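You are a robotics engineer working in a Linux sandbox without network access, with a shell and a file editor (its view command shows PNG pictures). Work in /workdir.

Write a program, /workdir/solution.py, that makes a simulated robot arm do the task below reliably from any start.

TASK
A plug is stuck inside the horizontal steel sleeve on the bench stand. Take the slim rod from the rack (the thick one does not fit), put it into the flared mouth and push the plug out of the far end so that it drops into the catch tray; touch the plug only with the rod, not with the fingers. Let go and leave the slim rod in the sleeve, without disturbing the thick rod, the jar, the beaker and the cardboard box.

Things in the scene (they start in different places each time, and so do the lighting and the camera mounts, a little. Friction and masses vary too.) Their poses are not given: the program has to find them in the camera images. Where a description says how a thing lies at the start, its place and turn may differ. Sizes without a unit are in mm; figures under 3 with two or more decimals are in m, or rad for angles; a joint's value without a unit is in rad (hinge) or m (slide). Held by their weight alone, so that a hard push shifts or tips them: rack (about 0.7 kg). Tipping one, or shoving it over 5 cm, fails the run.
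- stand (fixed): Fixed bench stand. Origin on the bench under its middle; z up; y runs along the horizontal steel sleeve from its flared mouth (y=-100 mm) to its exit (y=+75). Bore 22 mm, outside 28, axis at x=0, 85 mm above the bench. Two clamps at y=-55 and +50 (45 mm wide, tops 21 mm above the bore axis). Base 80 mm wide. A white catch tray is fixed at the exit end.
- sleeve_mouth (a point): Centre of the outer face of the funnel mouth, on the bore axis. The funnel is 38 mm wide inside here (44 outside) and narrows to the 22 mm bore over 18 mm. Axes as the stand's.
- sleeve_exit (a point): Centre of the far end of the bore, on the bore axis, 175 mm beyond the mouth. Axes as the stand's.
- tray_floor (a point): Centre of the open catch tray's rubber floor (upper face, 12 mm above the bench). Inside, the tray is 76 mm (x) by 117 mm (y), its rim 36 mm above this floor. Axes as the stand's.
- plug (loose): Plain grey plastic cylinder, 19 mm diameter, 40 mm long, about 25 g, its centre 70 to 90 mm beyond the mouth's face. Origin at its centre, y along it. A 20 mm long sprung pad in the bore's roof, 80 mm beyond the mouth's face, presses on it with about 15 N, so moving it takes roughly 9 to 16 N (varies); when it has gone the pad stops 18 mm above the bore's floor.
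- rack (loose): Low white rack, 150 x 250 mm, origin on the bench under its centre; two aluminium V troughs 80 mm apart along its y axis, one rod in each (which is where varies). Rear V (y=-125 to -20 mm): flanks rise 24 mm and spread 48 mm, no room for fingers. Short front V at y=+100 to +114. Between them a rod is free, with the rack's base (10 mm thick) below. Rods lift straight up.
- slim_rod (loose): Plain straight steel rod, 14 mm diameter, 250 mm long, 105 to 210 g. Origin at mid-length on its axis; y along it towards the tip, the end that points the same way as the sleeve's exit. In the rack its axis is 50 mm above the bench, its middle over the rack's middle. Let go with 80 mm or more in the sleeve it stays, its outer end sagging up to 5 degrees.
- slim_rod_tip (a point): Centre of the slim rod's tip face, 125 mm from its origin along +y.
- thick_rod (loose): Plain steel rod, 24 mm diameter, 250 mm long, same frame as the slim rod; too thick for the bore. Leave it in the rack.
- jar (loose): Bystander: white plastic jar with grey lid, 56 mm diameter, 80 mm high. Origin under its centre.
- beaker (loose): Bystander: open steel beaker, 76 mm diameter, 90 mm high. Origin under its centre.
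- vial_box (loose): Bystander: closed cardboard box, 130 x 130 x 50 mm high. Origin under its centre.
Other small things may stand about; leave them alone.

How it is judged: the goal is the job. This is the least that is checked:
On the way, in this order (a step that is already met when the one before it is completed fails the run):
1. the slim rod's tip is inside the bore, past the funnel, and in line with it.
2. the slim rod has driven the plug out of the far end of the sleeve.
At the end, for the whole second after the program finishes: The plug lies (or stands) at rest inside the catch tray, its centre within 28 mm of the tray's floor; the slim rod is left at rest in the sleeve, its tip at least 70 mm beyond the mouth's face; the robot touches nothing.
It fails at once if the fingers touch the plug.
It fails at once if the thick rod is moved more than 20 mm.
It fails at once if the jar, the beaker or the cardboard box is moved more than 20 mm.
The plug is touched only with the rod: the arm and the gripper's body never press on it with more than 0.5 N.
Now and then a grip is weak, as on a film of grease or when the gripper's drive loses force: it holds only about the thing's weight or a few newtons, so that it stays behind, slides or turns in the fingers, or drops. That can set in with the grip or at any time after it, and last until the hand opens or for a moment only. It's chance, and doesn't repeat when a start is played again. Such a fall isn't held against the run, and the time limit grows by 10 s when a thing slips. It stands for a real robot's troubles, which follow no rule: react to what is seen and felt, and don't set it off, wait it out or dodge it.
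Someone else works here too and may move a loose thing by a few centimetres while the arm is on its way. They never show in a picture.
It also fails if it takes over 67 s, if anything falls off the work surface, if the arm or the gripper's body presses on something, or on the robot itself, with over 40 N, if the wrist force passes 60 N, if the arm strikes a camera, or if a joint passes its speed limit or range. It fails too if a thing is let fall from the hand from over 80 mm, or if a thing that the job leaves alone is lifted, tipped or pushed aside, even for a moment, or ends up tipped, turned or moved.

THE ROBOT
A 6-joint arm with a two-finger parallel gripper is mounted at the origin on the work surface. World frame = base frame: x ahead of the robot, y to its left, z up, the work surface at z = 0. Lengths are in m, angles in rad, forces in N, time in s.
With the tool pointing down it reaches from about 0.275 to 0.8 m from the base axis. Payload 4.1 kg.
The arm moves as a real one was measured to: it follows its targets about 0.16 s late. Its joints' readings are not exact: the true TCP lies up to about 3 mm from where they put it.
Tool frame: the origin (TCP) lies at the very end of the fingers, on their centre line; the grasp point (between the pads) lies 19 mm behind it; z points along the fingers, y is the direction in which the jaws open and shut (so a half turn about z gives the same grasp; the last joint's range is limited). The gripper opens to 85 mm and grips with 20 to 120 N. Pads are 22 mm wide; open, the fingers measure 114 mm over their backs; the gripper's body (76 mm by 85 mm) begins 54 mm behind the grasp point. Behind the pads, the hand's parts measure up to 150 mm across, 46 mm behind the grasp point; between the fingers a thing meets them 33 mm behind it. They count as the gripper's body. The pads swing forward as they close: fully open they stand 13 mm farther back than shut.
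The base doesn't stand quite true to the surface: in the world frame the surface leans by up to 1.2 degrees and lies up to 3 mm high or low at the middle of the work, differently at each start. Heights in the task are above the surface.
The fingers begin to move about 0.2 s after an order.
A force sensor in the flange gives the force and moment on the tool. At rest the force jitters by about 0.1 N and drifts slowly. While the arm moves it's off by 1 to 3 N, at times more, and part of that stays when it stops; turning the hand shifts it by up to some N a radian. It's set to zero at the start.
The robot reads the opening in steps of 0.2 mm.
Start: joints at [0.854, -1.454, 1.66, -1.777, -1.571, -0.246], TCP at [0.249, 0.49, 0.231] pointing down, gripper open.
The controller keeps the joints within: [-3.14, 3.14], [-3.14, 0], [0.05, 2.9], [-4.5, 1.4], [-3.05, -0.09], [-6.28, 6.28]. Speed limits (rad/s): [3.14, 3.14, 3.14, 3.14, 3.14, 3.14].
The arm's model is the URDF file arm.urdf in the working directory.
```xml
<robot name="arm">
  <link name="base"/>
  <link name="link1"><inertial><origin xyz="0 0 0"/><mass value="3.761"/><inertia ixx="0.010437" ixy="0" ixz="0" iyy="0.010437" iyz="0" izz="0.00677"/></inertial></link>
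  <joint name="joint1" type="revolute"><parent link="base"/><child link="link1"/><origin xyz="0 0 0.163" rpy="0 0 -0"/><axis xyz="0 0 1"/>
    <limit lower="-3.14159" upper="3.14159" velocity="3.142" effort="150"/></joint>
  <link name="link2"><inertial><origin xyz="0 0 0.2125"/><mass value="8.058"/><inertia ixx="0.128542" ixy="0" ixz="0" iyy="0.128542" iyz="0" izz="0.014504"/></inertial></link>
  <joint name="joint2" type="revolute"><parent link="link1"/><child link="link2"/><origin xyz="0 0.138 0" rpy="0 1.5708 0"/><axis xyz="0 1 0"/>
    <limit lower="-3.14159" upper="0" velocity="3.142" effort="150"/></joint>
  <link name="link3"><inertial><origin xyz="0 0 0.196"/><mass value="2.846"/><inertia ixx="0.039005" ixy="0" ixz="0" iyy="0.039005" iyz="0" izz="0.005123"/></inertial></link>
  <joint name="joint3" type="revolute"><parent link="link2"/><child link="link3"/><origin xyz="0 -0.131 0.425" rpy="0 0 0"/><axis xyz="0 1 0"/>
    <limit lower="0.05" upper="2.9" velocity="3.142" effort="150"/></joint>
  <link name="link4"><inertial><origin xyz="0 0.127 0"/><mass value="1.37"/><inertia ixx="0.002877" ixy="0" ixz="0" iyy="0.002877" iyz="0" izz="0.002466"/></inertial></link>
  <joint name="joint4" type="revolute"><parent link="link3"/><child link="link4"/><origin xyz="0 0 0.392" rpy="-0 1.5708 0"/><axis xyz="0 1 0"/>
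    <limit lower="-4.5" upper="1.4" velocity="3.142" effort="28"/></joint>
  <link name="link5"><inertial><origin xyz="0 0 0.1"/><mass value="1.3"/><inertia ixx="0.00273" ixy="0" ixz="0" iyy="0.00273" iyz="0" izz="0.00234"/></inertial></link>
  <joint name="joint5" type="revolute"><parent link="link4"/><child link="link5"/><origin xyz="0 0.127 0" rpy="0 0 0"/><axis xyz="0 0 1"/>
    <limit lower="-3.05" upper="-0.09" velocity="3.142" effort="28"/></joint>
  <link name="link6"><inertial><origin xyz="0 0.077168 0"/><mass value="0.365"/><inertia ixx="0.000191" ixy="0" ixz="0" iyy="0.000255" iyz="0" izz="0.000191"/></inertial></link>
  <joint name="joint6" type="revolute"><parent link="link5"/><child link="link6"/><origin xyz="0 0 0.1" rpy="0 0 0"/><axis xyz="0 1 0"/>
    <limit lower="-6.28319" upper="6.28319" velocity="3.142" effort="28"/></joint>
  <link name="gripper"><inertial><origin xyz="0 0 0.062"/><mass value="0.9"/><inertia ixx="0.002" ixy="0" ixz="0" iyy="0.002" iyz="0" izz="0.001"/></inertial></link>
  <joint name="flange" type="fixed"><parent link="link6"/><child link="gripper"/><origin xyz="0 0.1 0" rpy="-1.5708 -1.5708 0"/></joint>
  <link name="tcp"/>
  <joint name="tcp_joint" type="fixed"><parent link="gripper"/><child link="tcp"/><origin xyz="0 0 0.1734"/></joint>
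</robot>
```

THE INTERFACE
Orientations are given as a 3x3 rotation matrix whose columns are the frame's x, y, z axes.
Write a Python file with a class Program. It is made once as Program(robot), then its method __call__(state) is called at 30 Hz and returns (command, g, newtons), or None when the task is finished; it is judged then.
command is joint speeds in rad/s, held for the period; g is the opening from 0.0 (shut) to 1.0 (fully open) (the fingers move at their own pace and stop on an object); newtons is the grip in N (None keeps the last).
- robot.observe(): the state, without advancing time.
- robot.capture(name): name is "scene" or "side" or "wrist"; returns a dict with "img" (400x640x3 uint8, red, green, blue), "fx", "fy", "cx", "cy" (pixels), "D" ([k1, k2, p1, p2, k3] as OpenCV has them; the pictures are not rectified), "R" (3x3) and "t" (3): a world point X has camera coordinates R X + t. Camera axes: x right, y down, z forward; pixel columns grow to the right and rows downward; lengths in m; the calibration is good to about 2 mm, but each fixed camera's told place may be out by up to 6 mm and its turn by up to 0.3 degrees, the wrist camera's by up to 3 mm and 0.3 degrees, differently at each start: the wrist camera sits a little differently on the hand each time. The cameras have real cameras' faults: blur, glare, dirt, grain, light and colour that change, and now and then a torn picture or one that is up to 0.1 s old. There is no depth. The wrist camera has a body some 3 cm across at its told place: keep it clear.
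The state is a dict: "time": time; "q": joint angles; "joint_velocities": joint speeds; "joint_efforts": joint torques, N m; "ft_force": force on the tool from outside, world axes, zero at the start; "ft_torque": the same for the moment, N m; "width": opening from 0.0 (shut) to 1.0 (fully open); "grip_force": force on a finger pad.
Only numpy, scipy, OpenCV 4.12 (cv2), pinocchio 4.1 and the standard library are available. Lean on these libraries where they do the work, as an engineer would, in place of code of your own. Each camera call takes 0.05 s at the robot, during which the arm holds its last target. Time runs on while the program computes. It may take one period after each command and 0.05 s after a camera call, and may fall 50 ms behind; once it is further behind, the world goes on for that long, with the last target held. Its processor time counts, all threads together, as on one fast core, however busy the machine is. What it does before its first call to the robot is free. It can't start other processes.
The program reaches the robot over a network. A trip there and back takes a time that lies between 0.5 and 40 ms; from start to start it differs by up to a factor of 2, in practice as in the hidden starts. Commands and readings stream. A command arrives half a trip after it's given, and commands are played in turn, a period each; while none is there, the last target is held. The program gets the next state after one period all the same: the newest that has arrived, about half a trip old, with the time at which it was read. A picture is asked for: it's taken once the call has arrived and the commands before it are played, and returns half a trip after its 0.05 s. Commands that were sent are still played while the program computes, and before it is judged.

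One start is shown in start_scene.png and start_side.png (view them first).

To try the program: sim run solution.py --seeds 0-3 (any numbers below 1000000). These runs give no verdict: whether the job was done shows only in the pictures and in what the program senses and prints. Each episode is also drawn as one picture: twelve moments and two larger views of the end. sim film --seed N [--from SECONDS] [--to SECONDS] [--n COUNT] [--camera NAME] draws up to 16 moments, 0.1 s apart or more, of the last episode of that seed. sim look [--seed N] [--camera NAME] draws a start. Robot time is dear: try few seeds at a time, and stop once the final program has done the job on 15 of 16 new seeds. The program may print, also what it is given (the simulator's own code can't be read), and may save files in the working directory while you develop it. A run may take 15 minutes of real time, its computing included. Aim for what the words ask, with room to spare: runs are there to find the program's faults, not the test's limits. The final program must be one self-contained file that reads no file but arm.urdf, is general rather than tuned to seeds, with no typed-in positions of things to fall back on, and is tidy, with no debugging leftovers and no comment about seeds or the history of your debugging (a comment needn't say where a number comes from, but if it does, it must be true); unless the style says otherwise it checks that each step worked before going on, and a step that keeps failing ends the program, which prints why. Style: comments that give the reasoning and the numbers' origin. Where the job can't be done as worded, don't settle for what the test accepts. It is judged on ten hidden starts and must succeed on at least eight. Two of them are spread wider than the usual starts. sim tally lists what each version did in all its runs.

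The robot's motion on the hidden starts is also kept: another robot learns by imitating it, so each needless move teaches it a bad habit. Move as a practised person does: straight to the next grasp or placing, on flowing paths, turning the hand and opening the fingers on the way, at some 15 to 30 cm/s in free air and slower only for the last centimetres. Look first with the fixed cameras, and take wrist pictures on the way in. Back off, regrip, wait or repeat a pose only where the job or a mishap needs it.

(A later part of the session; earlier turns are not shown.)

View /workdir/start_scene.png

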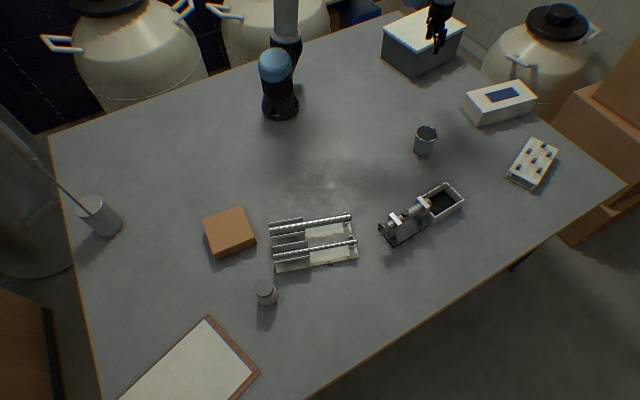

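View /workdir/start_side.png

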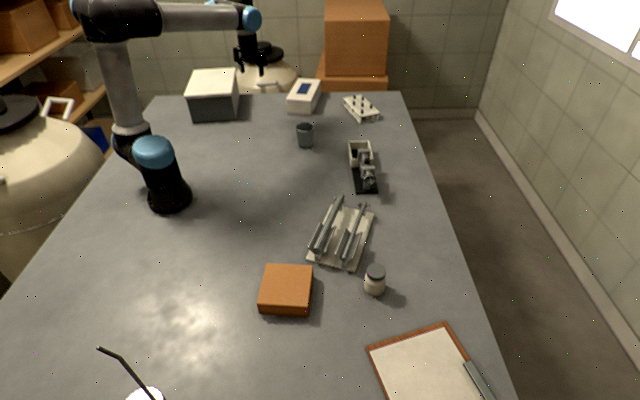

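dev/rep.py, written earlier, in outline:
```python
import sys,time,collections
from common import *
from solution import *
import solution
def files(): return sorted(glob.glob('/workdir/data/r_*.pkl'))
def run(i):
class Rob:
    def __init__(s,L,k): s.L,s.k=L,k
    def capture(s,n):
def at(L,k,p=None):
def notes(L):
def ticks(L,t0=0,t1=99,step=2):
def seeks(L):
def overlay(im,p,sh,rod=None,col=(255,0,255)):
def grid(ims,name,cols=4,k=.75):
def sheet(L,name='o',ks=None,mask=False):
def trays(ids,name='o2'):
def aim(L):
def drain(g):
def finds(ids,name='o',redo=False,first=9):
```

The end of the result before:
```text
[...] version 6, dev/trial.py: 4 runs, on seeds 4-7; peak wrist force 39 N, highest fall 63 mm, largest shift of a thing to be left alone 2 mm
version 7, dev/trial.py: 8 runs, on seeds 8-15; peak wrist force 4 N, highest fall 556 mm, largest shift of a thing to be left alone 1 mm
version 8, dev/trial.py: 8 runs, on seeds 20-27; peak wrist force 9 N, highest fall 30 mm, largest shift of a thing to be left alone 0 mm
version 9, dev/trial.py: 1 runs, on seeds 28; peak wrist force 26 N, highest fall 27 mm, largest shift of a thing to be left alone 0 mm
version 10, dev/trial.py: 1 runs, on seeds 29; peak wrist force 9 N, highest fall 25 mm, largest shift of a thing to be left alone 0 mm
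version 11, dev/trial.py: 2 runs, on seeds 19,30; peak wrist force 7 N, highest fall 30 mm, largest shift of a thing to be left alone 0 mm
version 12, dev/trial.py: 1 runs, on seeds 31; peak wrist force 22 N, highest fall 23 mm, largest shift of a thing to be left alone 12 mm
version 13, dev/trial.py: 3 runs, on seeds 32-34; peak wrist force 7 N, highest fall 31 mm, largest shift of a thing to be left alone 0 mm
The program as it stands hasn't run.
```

```bash
cd /workdir; sed -n 1296,1422p solution.py; cat dev/t5.py dev/t8.py dev/common.py; sim --help
```

```text
        if beside and tip[1] > 50 * MM:
            along = self.in_line(ROD_HALF + 20 * MM, 0, np.clip(tip[0], -70 * MM, 70 * MM), height)
            yield from self.go(lambda: self.holding(along), .22, *checks)
        if not behind:
            aside = np.clip(tip[0], -50 * MM, 50 * MM)
            corner = self.in_line(-30 * MM, LEAD_IN / 2, aside, height - 5 * MM)
            yield from self.go(lambda: self.holding(corner), .22, *checks)
        yield from self.go(lambda: self.holding(self.in_line(-30 * MM, LEAD_IN, z=AIM_Z + 5 * MM)),
                           .22, *checks)
        yield from self.go(lambda: self.holding(self.in_line(-8 * MM, LEAD_IN)), SLOW, *checks)
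        self.unloaded = self.force, self.moment

    def push(self):
        """Strokes until the tip is past the exit, sliding the open fingers back between them."""
        while True:
            yield from self.stroke()
            if self.depth() > EXIT + 3 * MM:
                return
            yield from self.let_go()
            depth, self.give = self.depth(), np.zeros(3)
            self.adopt(self.shoot("wrist"), "stand", self.stand_shape)
            self.set_rod(self.sagging(depth))
            grip, self.opening = self.choose_grip()
            goal = lambda: self.rod_pose() @ grip
            bump = self.feel_bump()
            # Back at the present height at first, so that the fingertips stay clear of the rack.
            back = self.raised(goal(), max(0, self.height(self.hand) - self.height(goal())) / 2)
            yield from self.go(lambda: back @ frame(y=15 * MM), BRISK, bump)
            yield from self.go(goal, BRISK, bump)
            yield from self.arrive(goal, 8 * MM, bump)
            yield from self.grip(goal)

    def stroke(self):
        """Level the rod and push until the pads are near the mouth or the goal is reached."""
        end = min(GOAL, ROD_HALF + self.held[1, 3] - KEEP_OFF)
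        goal = lambda: self.holding(self.in_line(end))
        for retries in (2, 1, 0):
            checks = self.feel_rod(), self.feel_bore()
            level = max(WEDGED, self.depth() + (12 * MM if self.plug_free else 0))
            try:
                if self.depth() < 5 * MM:
                    yield from self.go(lambda: self.holding(self.in_line(8 * MM, LEAD_IN)), .05, *checks)
                yield from self.go(lambda: self.holding(self.in_line(min(level, end))), .06, *checks)
                yield from self.go(goal, .07 if self.plug_free else PUSH, *checks)
                yield from self.arrive(goal, 2.5 * MM, *checks)
                break
            except Jammed as jam:
                # Inside, the one edge to catch on is the pad's in the roof: try again lower.
                depth = self.depth()
                if not retries or depth < WEDGED:
                    raise
                print(f"At {self.time:.1f} s: {jam}; trying lower.")
                self.arm.halt(self.hand)
                self.give = self.give - 1.5 * MM * EZ
                back = lambda: self.holding(self.in_line(depth - 12 * MM))
                yield from self.go(back, .06)
                yield from self.arrive(back, 3 * MM)

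    def leave(self):
        """Up and away, to where the wrist camera sees how much of the rod still sticks out."""
        yield from self.let_go()
        away = self.raised(self.hand, 75 * MM) @ frame(y=-15 * MM)
        yield from self.go(lambda: away, .2)
        yield from self.arrive(lambda: away, 2 * MM)
        _, views = self.rod_views()
        expected, _ = self.seek_in_sleeve(views, self.depth() - 10 * MM, self.depth())
        short, _ = self.seek_in_sleeve(views, PAD_END, EXIT - 25 * MM)
        if short > expected + 1:
            raise Mishap("the rod is short of the exit")

    def put_back(self):
        """Lay a rod that may have shifted in the fingers into its trough, which squares it again."""
        held = self.feel_rod()
        x, y, _ = self.on_stand(self.rod_pose())
        if y > MOUTH_Y - 25 * MM and np.hypot(x, y - MOUTH_Y) < 50 * MM:
            out = frame(*((MOUTH_Y - 30 * MM - y) * self.world.pose("stand")[:3, 1])) @ self.hand
            yield from self.go(lambda: out, SLOW, held)
        else:
            out = self.hand
        up = self.raised(out, max(0, .13 - self.height(out)))
        yield from self.go(lambda: up, SLOW, held, self.feel_snag())
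        yield from self.arrive(lambda: up, 1.5 * MM, held)
        _, views = self.rod_views()      # the scene camera sees the tilt from the side
        _, rod = seek_rod(views, self.rod_pose(), [.7, 0, 10, .3, 45], -self.held[1, 3], 25)
        self.held = matrix(vector(inv(self.hand) @ rod) * [0, 1, 1, 0, 1, 0])
        # The fingers come down between the Vs, and stop short: the V catches the last 8 mm.
        place = self.seat() @ frame(y=8 * MM - inv(self.held)[1, 3], z=8 * MM)
        down = self.holding(self.world.pose("rack") @ place)
        down = self.raised(down, max(0, 3 * MM - self.room([down], 30 * MM)))
        checks = held, self.feel_bump(8)
        yield from self.go(lambda: self.raised(down, 75 * MM), .22, held, self.feel_bump())
        yield from self.go(lambda: self.raised(down, 20 * MM), BRISK, *checks)
        yield from self.go(lambda: down, PUSH, *checks)
        yield from self.arrive(lambda: down, 2 * MM, *checks)

    def recover(self):
        """Let go where that is safe (opening also ends a weak grip), rise, and find the rod."""
        if self.held is not None and self.width > 8 * MM and self.depth() < WEDGED:
            try:
                yield from self.put_back()
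            except Mishap:               # it has touched down early, or fallen: let go either way
                self.arm.halt(self.hand)
        was_in = self.depth()
        yield from self.let_go(max(self.opening, 30 * MM))
        yield from self.wait(.15)
        self.give, self.watch = np.zeros(3), self.watch_bench()
        clear = self.raised(self.hand, max(0, .13 - self.height(self.hand)))
        yield from self.go(lambda: clear, BRISK)
        self.opening = 70 * MM           # out of the camera's way
        bench = self.world.pose("bench")
        for _ in range(3):
            x, y, _, yaw, _, _ = vector(inv(bench) @ self.rod_pose())
            lookout = bench @ frame(x, y, .21, yaw) @ frame(y=-10 * MM)
            radius = norm(lookout[:2, 3])
            lookout[:2, 3] *= np.clip(radius, REACH[0] + .05, REACH[1] - .05) / radius
            yield from self.go(lambda: lookout, FAST)
            yield from self.arrive(lambda: lookout, 1.5 * MM)
            if (yield from self.find_rod(was_in)):
                break
        else:
            raise Failed("the rod is nowhere to be seen")
        self.plug_free = self.depth() > PAD_END + 5 * MM
        if self.depth() < EXIT + 3 * MM:
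            grip, self.opening = self.choose_grip()
            above = self.rod_pose() @ grip
            above = self.raised(above, max(45 * MM, .14 - self.height(above)))
            yield from self.go(lambda: above, .22)
from t1 import *
ST=stand_shape();RK={s:rack_shape(s) for s in(-1,1)}
truth=[1,-1,1,-1,-1,1,1,-1,1,-1,-1,-1,1,1,-1,-1,-1,1,-1,-1]
for i in range(20):
    d=load(i);w=World();shots=[Shot(n,c) for n,c in d['caps'][:2]]
    t=time.process_time()
    Y=np.arange(-45,46,5)*DEG
    (s1,p1),=w.sweep(shots,[ST],(.03,.05),(.25,.35),Y,.006)
    (s2,p2),=w.sweep(shots,[RK[1]],(-.03,-.05),(.25,.35),Y,.006)
    t1=time.process_time()-t
    f=np.arange(-4,4.1,1)*DEG
    (s3,p3),=w.sweep(shots,[ST],p1[:2],(.012,.012),p1[3]+f,.002)
    r=w.sweep(shots,[RK[-1],RK[1]],p2[:2],(.012,.012),p2[3]+f,.002)
    print(i,'%.2f %.2f'%(t1,time.process_time()-t),'%.2f %.2f %.2f | %.3f %.3f'%(s1,s2,s3,r[0][0],r[1][0]),(r[1][0]>r[0][0])==(truth[i]>0),(p1*U)[[0,1,3]],(p3*U)[[0,1,3]],(p2*U)[[0,1,3]],(r[0][1]*U)[[0,1,3]])
from rep import *
def dataset():
    D=[]
    for f in range(len(files())):
        L=run(f);rec=[s['n'] for n,s in L['marks'] if n=='recover'];first=rec[0] if rec else 999
        car=[s['n'] for n,s in L['marks'] if n=='carry'][0];pk=[s['n'] for n,s in L['marks'] if n=='pick'][0]
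        for k,(n,c,st) in enumerate(L['caps'][:first]):
            if n!='wrist' or k<pk: continue
            p=at(L,k);sh=p.shoot('wrist')
            if p.held is not None and 8e-3<p.width<13.5e-3: D.append(('hand',L['name'],k,RodView(sh,p.world),sh.hand@p.held))
            elif k==pk:
                q=at(L,k+1);D.append(('rack',L['name'],k,RodView(sh,q.world),q.rod_pose()))
        lv=[s['n'] for n,s in L['marks'] if n=='leave']
        if lv:
            k=lv[-1];p=at(L,k);sh=p.shoot('wrist');p.world=p.world.track(sh,'stand',p.stand_shape)[0];D.append(('end',L['name'],k,RodView(sh,p.world),p.sagging(.183)))
    return D
def G(rod,xs,ys,zs,ps):
    P=np.array(list(itertools.product(xs,ys,zs,ps)),float);a=np.c_[0*P[:,3],np.cos(P[:,3]*DEG),np.sin(P[:,3]*DEG)]
    return P,apply(rod,P[:,:3]*MM),a@rod[:3,:3].T
def evaluate(D,verbose=False):
    out=collections.defaultdict(list)
    for kind,name,k,v,rod in D:
        if kind=='hand':
            P,c,a=G(rod,[-.4,0,.4],[0],np.arange(-12,13,2),np.arange(-45,46,1.5));near=(abs(P[:,2]+60*np.sin(P[:,3]*DEG))<=6)&(abs(P[:,3])<=4.5);far=(abs(P[:,2]+60*np.sin(P[:,3]*DEG))>9)|(abs(P[:,3])>8)
        else:
            P,c,a=G(rod,np.arange(-20,20.1,.5),np.arange(-60,61,3),[0],[0]);near=(abs(P[:,0])<=2)&(abs(P[:,1])<=4);far=(abs(P[:,0])>3.5)|(abs(P[:,1])>12)
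        s=v.score(c,a);out[kind].append((s[near].max(),s[far].max()))
        if verbose: print(kind,name,k,'%.1f %.1f'%out[kind][-1],P[s.argmax()],P[far][s[far].argmax()])
    return ' | '.join('%s near %.1f/%.1f margin %.2f/%.2f bad %d/%d'%(k,np.mean(o[:,0]),o[:,0].min(),np.mean(o[:,0]-o[:,1])/np.mean(o[:,0]),np.min(o[:,0]-o[:,1])/np.mean(o[:,0]),(o[:,1]>o[:,0]).sum(),len(o)) for k,o in((k,np.array(o)) for k,o in out.items()))
if __name__=='__main__':
    D=dataset();print(evaluate(D))
    for sc in(1,2):
      for offs in((3,),(2.5,5),(2.5,5,8)):
        for f in(.6,1.):
          for inner in (0,.3):
            def outl(st):
                q=lambda s,o:(lambda g:g/(g+sc*(1-g)))(st(s,o))
                a,b=(q(s,0)-f*np.max([q(s,o) for o in offs],0)-inner*(q(s,-2.5)-.2) for s in(-1,1))
                return (a+b+np.minimum(a,b))/3-.03
            RodView._outline=staticmethod(outl);print(sc,offs,f,inner,evaluate(D))
import numpy as np, pickle, glob, cv2
def load(i):
    return pickle.load(open(sorted(glob.glob('/workdir/data/g_*.pkl'))[i],'rb'))
def proj(c,P):
    P=np.asarray(P,float).reshape(-1,3)
    K=np.array([[c['fx'],0,c['cx']],[0,c['fy'],c['cy']],[0,0,1]])
    return cv2.projectPoints(P,cv2.Rodrigues(np.array(c['R']))[0],np.array(c['t']),K,np.array(c['D']))[0].reshape(-1,2)
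def ortho(c,z,x0=0.2,x1=0.9,y0=-0.5,y1=0.5,res=0.002):
    xs=np.arange(x0,x1,res); ys=np.arange(y0,y1,res)
    Y,X=np.meshgrid(ys,xs)
    uv=proj(c,np.stack([X,Y,0*X+z],-1)).reshape(*X.shape,2).astype(np.float32)
    return cv2.remap(c['img'],uv[...,0],uv[...,1],cv2.INTER_CUBIC)
def save(n,im): cv2.imwrite('/workdir/pics/'+n+'.png',im[...,::-1])
usage: sim [-h] {run,look,film,tally} ...

positional arguments:
  {run,look,film,tally}

options:
  -h, --help            show this help message and exit
```

```bash
cd /workdir/dev; cat > t13.py <<'E'
from rep import *
L=run('752594');seeks(L)
ims=[]
for k,(n,c,st) in enumerate(L['caps'][:22]):
    if n!='wrist' or k<3: continue
    p=at(L,k);sh=p.shoot('wrist');q=at(L,k+1)
    v=RodView(sh,q.world);rod=q.world.pose('rack')@q.seat()
    ys=np.arange(-60,61,3)*MM
    s=v.score(apply(rod,np.outer(ys,EY)),np.tile(rod[:3,1],(len(ys),1)))
    print(k,'%.2f'%st['time'],ys[s.argmax()]*1e3,'%.1f %.1f'%(s.max(),s[20]),v.pixels(apply(rod,np.outer([-1,1],ROD_HALF*EY))).ravel())
    if len(ims)<8: ims.append(overlay(overlay(c['img'].copy(),q,sh,rod@frame(y=ys[s.argmax()]),(0,255,255)),q,sh,rod))
grid(ims,'o')
E
python3 t13.py
```

View /workdir/pics/o.png

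```text
3.54 1 (1, 6, 0, 0, 0) 2.9 (2.8) [ 0.3 -0.5  0.   0.   0. ] [ 426.6 -144.9   49.3  -39.6   -0.9]
3.54 1 (1, 60, 0, 0, 0) 2.9 (2.8) [ 0.1 -0.5  0.   0.   0. ] [ 426.4 -144.8   49.3  -39.6   -0.9]
4.06 1 (1, 6, 0, 0, 0) 5.3 (4.2) [ 0.1 -3.2  0.  -0.   0. ] [ 425.7 -147.5   49.4  -39.4   -0.9]
4.06 1 (1, 60, 0, 0, 0) 5.3 (4.2) [ 0.  -3.4  0.  -0.   0. ] [ 425.4 -147.6   49.4  -39.4   -0.9]
4.51 1 (1, 6, 0, 0, 0) 7.3 (5.6) [ 0.2 -4.2  0.  -0.   0. ] [ 425.  -148.7   49.6  -39.5   -0.9]
4.51 1 (1, 60, 0, 0, 0) 9.4 (5.6) [  0.1 -25.3   0.   -0.    0. ] [ 411.5 -165.    49.9  -39.5   -0.9]
5.03 1 (1, 6, 0, 0, 0) 6.2 (5.6) [ 0.1  1.   0.  -0.   0. ] [ 412.1 -164.2   50.   -39.5   -0.9]
5.03 1 (1, 60, 0, 0, 0) 10.0 (5.3) [ 0.1 15.6 -0.  -0.   0. ] [ 437.5 -133.4   49.3  -39.5   -0.9]
5.52 1 (1, 6, 0, 0, 0) 6.6 (6.1) [ 0.1  5.3  0.  -0.   0. ] [ 440.8 -129.4   49.2  -39.5   -0.9]
5.52 1 (1, 60, 0, 0, 0) 9.9 (5.5) [ 0.1 29.   0.  -0.   0. ] [ 445.9 -123.2   49.   -39.5   -0.9]
5.93 1 (1, 6, 0, 0, 0) 6.8 (6.0) [ 0.1 -2.8  0.  -0.   0. ] [ 444.  -125.2   49.1  -39.4   -0.9]
5.93 1 (1, 60, 0, 0, 0) 10.1 (5.2) [ 0. 48.  0. -0.  0.] [ 457.8 -108.4   48.7  -39.4   -0.9]
6.42 1 (1, 6, 0, 0, 0) 5.8 (5.7) [ 0.  -2.6  0.  -0.   0. ] [ 456.1 -110.3   48.6  -39.5   -0.9]
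6.42 1 (1, 60, 0, 0, 0) 8.2 (7.0) [ 0. -4.  0. -0.  0.] [ 424.7 -148.5   49.4  -39.5   -0.9]
8.20 1 (1, 6, 0, 0, 0) 11.0 (9.7) [ 0.3 -0.5  0.   0.   0. ] [ 424.7 -149.2   49.4  -39.5   -0.9]
8.20 1 (1, 60, 0, 0, 0) 10.8 (7.6) [ 0.4 -4.5  0.   0.   0. ] [ 424.8 -149.2   49.4  -39.5   -0.9]
8.20 4 (0.7, 80, 0, 0.2, 0) 22.6 (19.1) [ 0.2 -3.   0.  -0.   0. ] [ 425.7 -148.    49.4  -39.6   -0.9]
8.20 4 (6, 25, 6, 12, 9) -2.3 (-9.3) [ 30.5   5.  -19.5  11.8   8.2] [667.3 -92.5  37.6   7.3  17.8]
8.20 4 (7, 40, 0, 2, 0) -22.5 (-37.0) [ 6.8 -9.2  0.  -1.   0. ] [ 419.8 -170.9    6.8  -39.2   -0.9]
8.20 4 (7, 40, 5, 2, 2.5) 22.0 (16.4) [-1.5  1.9 -1.9 -1.3  0.6] [ 425.4 -148.3   49.6  -39.5   -0.3]
8.20 4 (7, 40, 0, 2, 0) -16.4 (-36.4) [ 6.7 39.3 -0.  -0.1  0. ] [ 532.8 -180.4    4.9  -39.6   -0.9]
8.20 4 (7, 40, 5, 2, 2.5) -3.4 (-10.2) [ -5.  -32.2  -3.5  -0.6  -2.3] [ 469.2 -205.2   74.3  -39.7   -1.9]
8.20 4 (7, 40, 0, 2, 0) -25.8 (-33.8) [  6.8 -21.8   0.    0.    0. ] [ 415.6 -170.3    6.8  -42.    -0.9]
8.20 4 (7, 40, 5, 2, 2.5) 13.6 (3.8) [ 0.4 -1.3 -2.   2.   0.9] [ 429.1 -143.4   49.4  -40.    -0.1]
8.20 4 (7, 40, 0, 2, 0) -23.6 (-31.7) [  6.9 -35.6  -0.    0.6   0. ] [ 477.1 -234.2    6.2  -40.2   -0.9]
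8.20 4 (7, 40, 5, 2, 2.5) -2.2 (-3.3) [-0.1  1.4 -0.6  0.  -0.2] [ 488.6 -180.8   72.5  -40.3    0.2]
8.20 4 (7, 40, 0, 2, 0) -7.1 (-16.2) [ -1.3 -22.6   0.    1.4   0. ] [ 404.5 -124.9    6.7  -40.6   -0.9]
8.20 4 (7, 40, 5, 2, 2.5) -1.4 (-5.9) [-1.   4.8 -3.1  0.9 -0.9] [ 428.8 -105.1   83.7  -41.5    6.2]
8.20 4 (7, 40, 0, 2, 0) -7.0 (-11.0) [-0.7 -9.6  0.  -0.4  0. ] [ 327.3 -216.4    8.6  -38.7   -0.9]
8.20 4 (7, 40, 5, 2, 2.5) -1.9 (-5.3) [-0.6 -0.2 -0.7 -1.8  0.7] [ 349.9 -196.2   72.3  -41.1   13.3]
8.20 4 (7, 40, 0, 2, 0) -30.5 (-41.8) [ 8.3 38.2  0.  -1.9 -0. ] [ 463.8 -109.9    5.7  -36.4   -0.9]
8.20 4 (7, 40, 5, 2, 2.5) 7.5 (2.2) [ -1.3 -26.9  -1.4  -0.    1.5] [ 425.4 -148.    48.4  -34.6   -6.6]
8.20 4 (3, 15, 4, 1, 2) 22.9 (22.0) [ 0.1  0.4 -0.1  0.  -0.7] [ 425.7 -148.1   49.5  -39.4   -1. ]
10.33 1 (1, 6, 0, 0, 0) 8.7 (8.1) [-0.2 -1.9  0.  -0.   0. ] [ 424.4 -149.3   49.4  -39.6   -0.9]
10.33 1 (1, 60, 0, 0, 0) 8.7 (7.7) [ 0.1 -3.7  0.  -0.   0. ] [ 425.2 -148.4   49.4  -39.5   -0.9]
10.86 1 (1, 6, 0, 0, 0) 4.2 (3.4) [-0.2 -1.8  0.   0.   0. ] [ 424.3 -149.3   49.5  -39.5   -0.9]
10.86 1 (1, 60, 0, 0, 0) 8.4 (3.9) [-0.1 15.2  0.   0.   0. ] [ 436.9 -133.7   49.2  -39.5   -0.9]
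11.31 1 (1, 6, 0, 0, 0) 6.6 (6.3) [-0.1  0.8  0.   0.   0. ] [ 437.5 -133.    49.2  -39.4   -0.9]
11.31 1 (1, 60, 0, 0, 0) 9.5 (5.4) [ 0.1 39.7  0.   0.   0. ] [ 452.6 -114.8   48.9  -39.4   -0.9]
11.76 1 (1, 6, 0, 0, 0) 6.5 (5.8) [-0.1 -2.9  0.   0.   0. ] [ 450.6 -116.9   48.9  -39.4   -0.9]
11.76 1 (1, 60, 0, 0, 0) 10.6 (5.1) [ 0.1 56.8 -0.   0.   0. ] [ 463.4 -101.6   48.6  -39.4   -0.9]
12.24 1 (1, 6, 0, 0, 0) 5.1 (4.9) [ 0. -3. -0. -0.  0.] [ 461.4 -103.7   48.6  -39.4   -0.9]
12.24 1 (1, 60, 0, 0, 0) 7.6 (6.3) [-0. -1.  0. -0.  0.] [ 426.6 -146.    49.4  -39.4   -0.9]
14.03 1 (1, 6, 0, 0, 0) 11.1 (10.2) [ 0.3 -1.6  0.   0.   0. ] [ 425.9 -147.7   49.5  -39.5   -0.9]
14.03 1 (1, 60, 0, 0, 0) 11.1 (9.5) [ 0.2 -2.4  0.   0.   0. ] [ 426.  -147.5   49.5  -39.5   -0.9]
14.03 4 (0.7, 80, 0, 0.2, 0) 23.3 (21.5) [ 0.3 -2.6  0.  -0.   0. ] [ 425.9 -147.7   49.5  -39.5   -0.9]
14.03 4 (6, 25, 6, 12, 9) -4.1 (-9.1) [-25.1   9.8 -17.5 -11.8   8.1] [612.2 -83.5  41.1 -17.2  17.3]
14.03 4 (7, 40, 0, 2, 0) -18.5 (-29.8) [ 7.   6.3  0.  -0.3  0. ] [ 513.2 -203.     5.3  -39.8   -0.9]
14.03 4 (7, 40, 5, 2, 2.5) -2.5 (-9.4) [ -2.3 -22.3  -1.4   0.1  -0.8] [ 475.9 -196.3   84.3  -37.3    5. ]
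14.03 4 (7, 40, 0, 2, 0) -21.9 (-36.2) [ 6.8 -7.2  0.  -1.2  0. ] [ 419.6 -171.2    6.8  -39.4   -0.9]
14.03 4 (7, 40, 5, 2, 2.5) 21.7 (13.7) [-0.4  4.1 -0.3 -0.2  1.6] [ 428.  -147.1   51.   -38.5   -1.7]
14.03 4 (7, 40, 0, 2, 0) -26.2 (-34.0) [  6.5 -26.   -0.   -0.8   0. ] [ 414.5 -171.     6.9  -42.7   -0.9]
14.03 4 (7, 40, 5, 2, 2.5) 17.4 (2.9) [ 0.7 -8.9 -1.8  1.9  0.3] [ 426.4 -146.9   49.7  -40.    -0.7]
14.03 4 (7, 40, 0, 2, 0) -7.4 (-10.0) [-0.4 37.4  0.  -0.3  0. ] [424.9 -83.    6.1 -39.7  -0.9]
14.03 4 (7, 40, 5, 2, 2.5) -5.6 (-8.0) [-0.7 21.9 -0.2  0.3  0.4] [418.  -91.9  12.4 -38.9  -3.7]
14.03 4 (7, 40, 0, 2, 0) -6.2 (-10.3) [-0.9 29.   0.   0.1  0. ] [ 404.2 -125.2    6.8  -40.6   -0.9]
14.03 4 (7, 40, 5, 2, 2.5) -2.0 (-3.1) [-0.7 -3.2  2.  -0.5 -0.5] [ 396.3 -141.5   81.1  -41.7    5. ]
14.03 4 (7, 40, 0, 2, 0) -33.4 (-39.8) [  1.8 -27.7   0.   -1.9   0. ] [ 416.  -166.5    6.8  -36.3   -0.9]
14.03 4 (7, 40, 5, 2, 2.5) 11.1 (3.8) [ -1.4 -39.9  -2.1  -1.    1.3] [ 413.7 -163.7   49.7  -35.5   -6.8]
14.03 4 (7, 40, 0, 2, 0) -11.1 (-15.6) [ -1.2 -30.6   0.    0.1   0. ] [ 352.9 -186.     8.   -34.4   -0.9]
14.03 4 (7, 40, 5, 2, 2.5) -1.3 (-6.8) [  4.7 -26.8   0.9  -1.9  -1.6] [ 377.1 -172.5   71.6  -36.2   -3.7]
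14.03 4 (3, 15, 4, 1, 2) 22.7 (21.7) [-1.3 -1.2 -1.1 -1.   0.9] [ 426.2 -147.3   49.9  -39.5   -0.8]
15.93 1 (1, 6, 0, 0, 0) 10.8 (9.0) [-0.2 -1.9  0.  -0.   0. ] [ 424.5 -149.    49.5  -39.5   -0.9]
15.93 1 (1, 60, 0, 0, 0) 10.9 (8.0) [ 0.1 -4.7  0.   0.   0. ] [ 424.4 -149.2   49.5  -39.5   -0.9]
16.41 1 (1, 6, 0, 0, 0) 8.7 (5.4) [-0.1  5.9  0.  -0.   0. ] [ 429.5 -143.1   49.4  -39.5   -0.9]
16.41 1 (1, 60, 0, 0, 0) 9.3 (8.1) [ 0.1  4.4 -0.  -0.   0. ] [ 430.1 -142.2   49.4  -39.5   -0.9]
16.89 1 (1, 6, 0, 0, 0) 4.7 (3.4) [-0.2 -1.3  0.  -0.   0. ] [ 424.7 -148.6   49.5  -39.5   -0.9]
16.89 1 (1, 60, 0, 0, 0) 5.5 (4.6) [ 0.2 56.3  0.  -0.   0. ] [ 463.1 -102.1   48.6  -39.4   -0.9]
18.04 1 (0.6, 0, 5, 0, 6) 4.4 (2.5) [-0.4  0.   2.2  0.   1.8] [ 431.1 -147.4   97.6  -38.7    0.8]
18.04 1 (0.6, 0, 10, 0, 45) 4.5 (2.5) [-0.4  0.   5.7  0.  -1.1] [ 431.2 -147.3  101.1  -38.7   -2.1]
18.69 1 (0.6, 0, 5, 0, 6) 2.6 (1.6) [-0.3 -0.  -1.4 -0.   3.8] [ 546.3 -146.    97.4  -19.3    0.8]
18.69 1 (0.6, 0, 10, 0, 45) 2.4 (1.6) [-0.3 -0.  -0.6 -0.   1.6] [ 546.3 -146.    98.2  -19.3   -1.3]
25.64 3 (3, 12, 0, 5, 1.5) 9.3 (3.2) [0.3 3.5 0.1 0.6 0.2] [651.   70.9  75.5  -3.9  -0.2]
25.64 3 (1, 6, 1, 1, 1) 9.6 (9.3) [ 1.2 -0.3 -0.8 -0.7 -0.6] [652.2  70.6  74.8  -4.6  -0.7]
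25.64 3 (3, 12, 0, 5, 1.5) 8.3 (-0.8) [ 1.5  7.2  0.9 -0.6 -1.4] [646.   -6.7  74.8  -5.1   1.4]
25.64 3 (3, 12, 0, 5, 1.5) 7.8 (-0.3) [  1.1 -11.9   0.8   0.6  -1.4] [645.7  -5.7  74.8  -3.9   1.5]
25.64 3 (3, 12, 0, 5, 1.5) 6.6 (0.2) [ 2.1  7.1 -0.1 -0.7 -1.1] [649.8  33.1  75.8  -5.3   1.7]
25.64 3 (1, 6, 1, 1, 1) 8.6 (8.3) [-0.1  0.1  0.3  0.4  0.4] [646.   -6.5  75.   -4.7   1.8]
3 1.52 -60.0 0.0 0.0 [503.6 583.7 587.4 437.9]
4 1.98 -60.0 0.0 0.0 [421.6 573.5 496.2 416.6]
5 2.46 -60.0 0.0 0.0 [391.6 540.4 459.2 363.1]
6 2.94 18.000000000000004 2.0 0.0 [389.2 490.9 448.  280.3]
7 3.42 -60.0 0.0 -0.2 [273.4 448.1 258.9 200.3]
8 3.91 -3.0 5.3 4.2 [271.4 369.4 268.1  55.9]
9 4.39 -27.0 8.9 5.6 [331.  334.7 353.4 -14.1]
10 4.88 15.0 9.9 5.3 [332.1 383.3 340.7 -44.2]
11 5.36 30.0 9.9 5.5 [333.1 399.9 342.5 -72.8]
12 5.82 48.0 10.0 5.2 [332.9 428.5 341.7 -25.3]
13 6.30 -3.0 8.6 7.0 [332.1 450.2 340.5  22. ]
14 7.98 -3.0 8.3 5.6 [328.3 292.3 332.3  -2.8]
17 10.22 -3.0 8.7 7.7 [328.1 306.2 332.5  -6.8]
18 10.70 15.0 8.5 3.9 [330.7 382.3 337.2 -36.1]
19 11.16 42.0 9.5 5.4 [332.2 414.5 340.  -44.2]
20 11.64 57.0 10.6 5.1 [332.4 438.6 340.8  -5.6]
21 12.12 -3.0 7.4 6.3 [331.8 461.4 339.9  44.8]
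```

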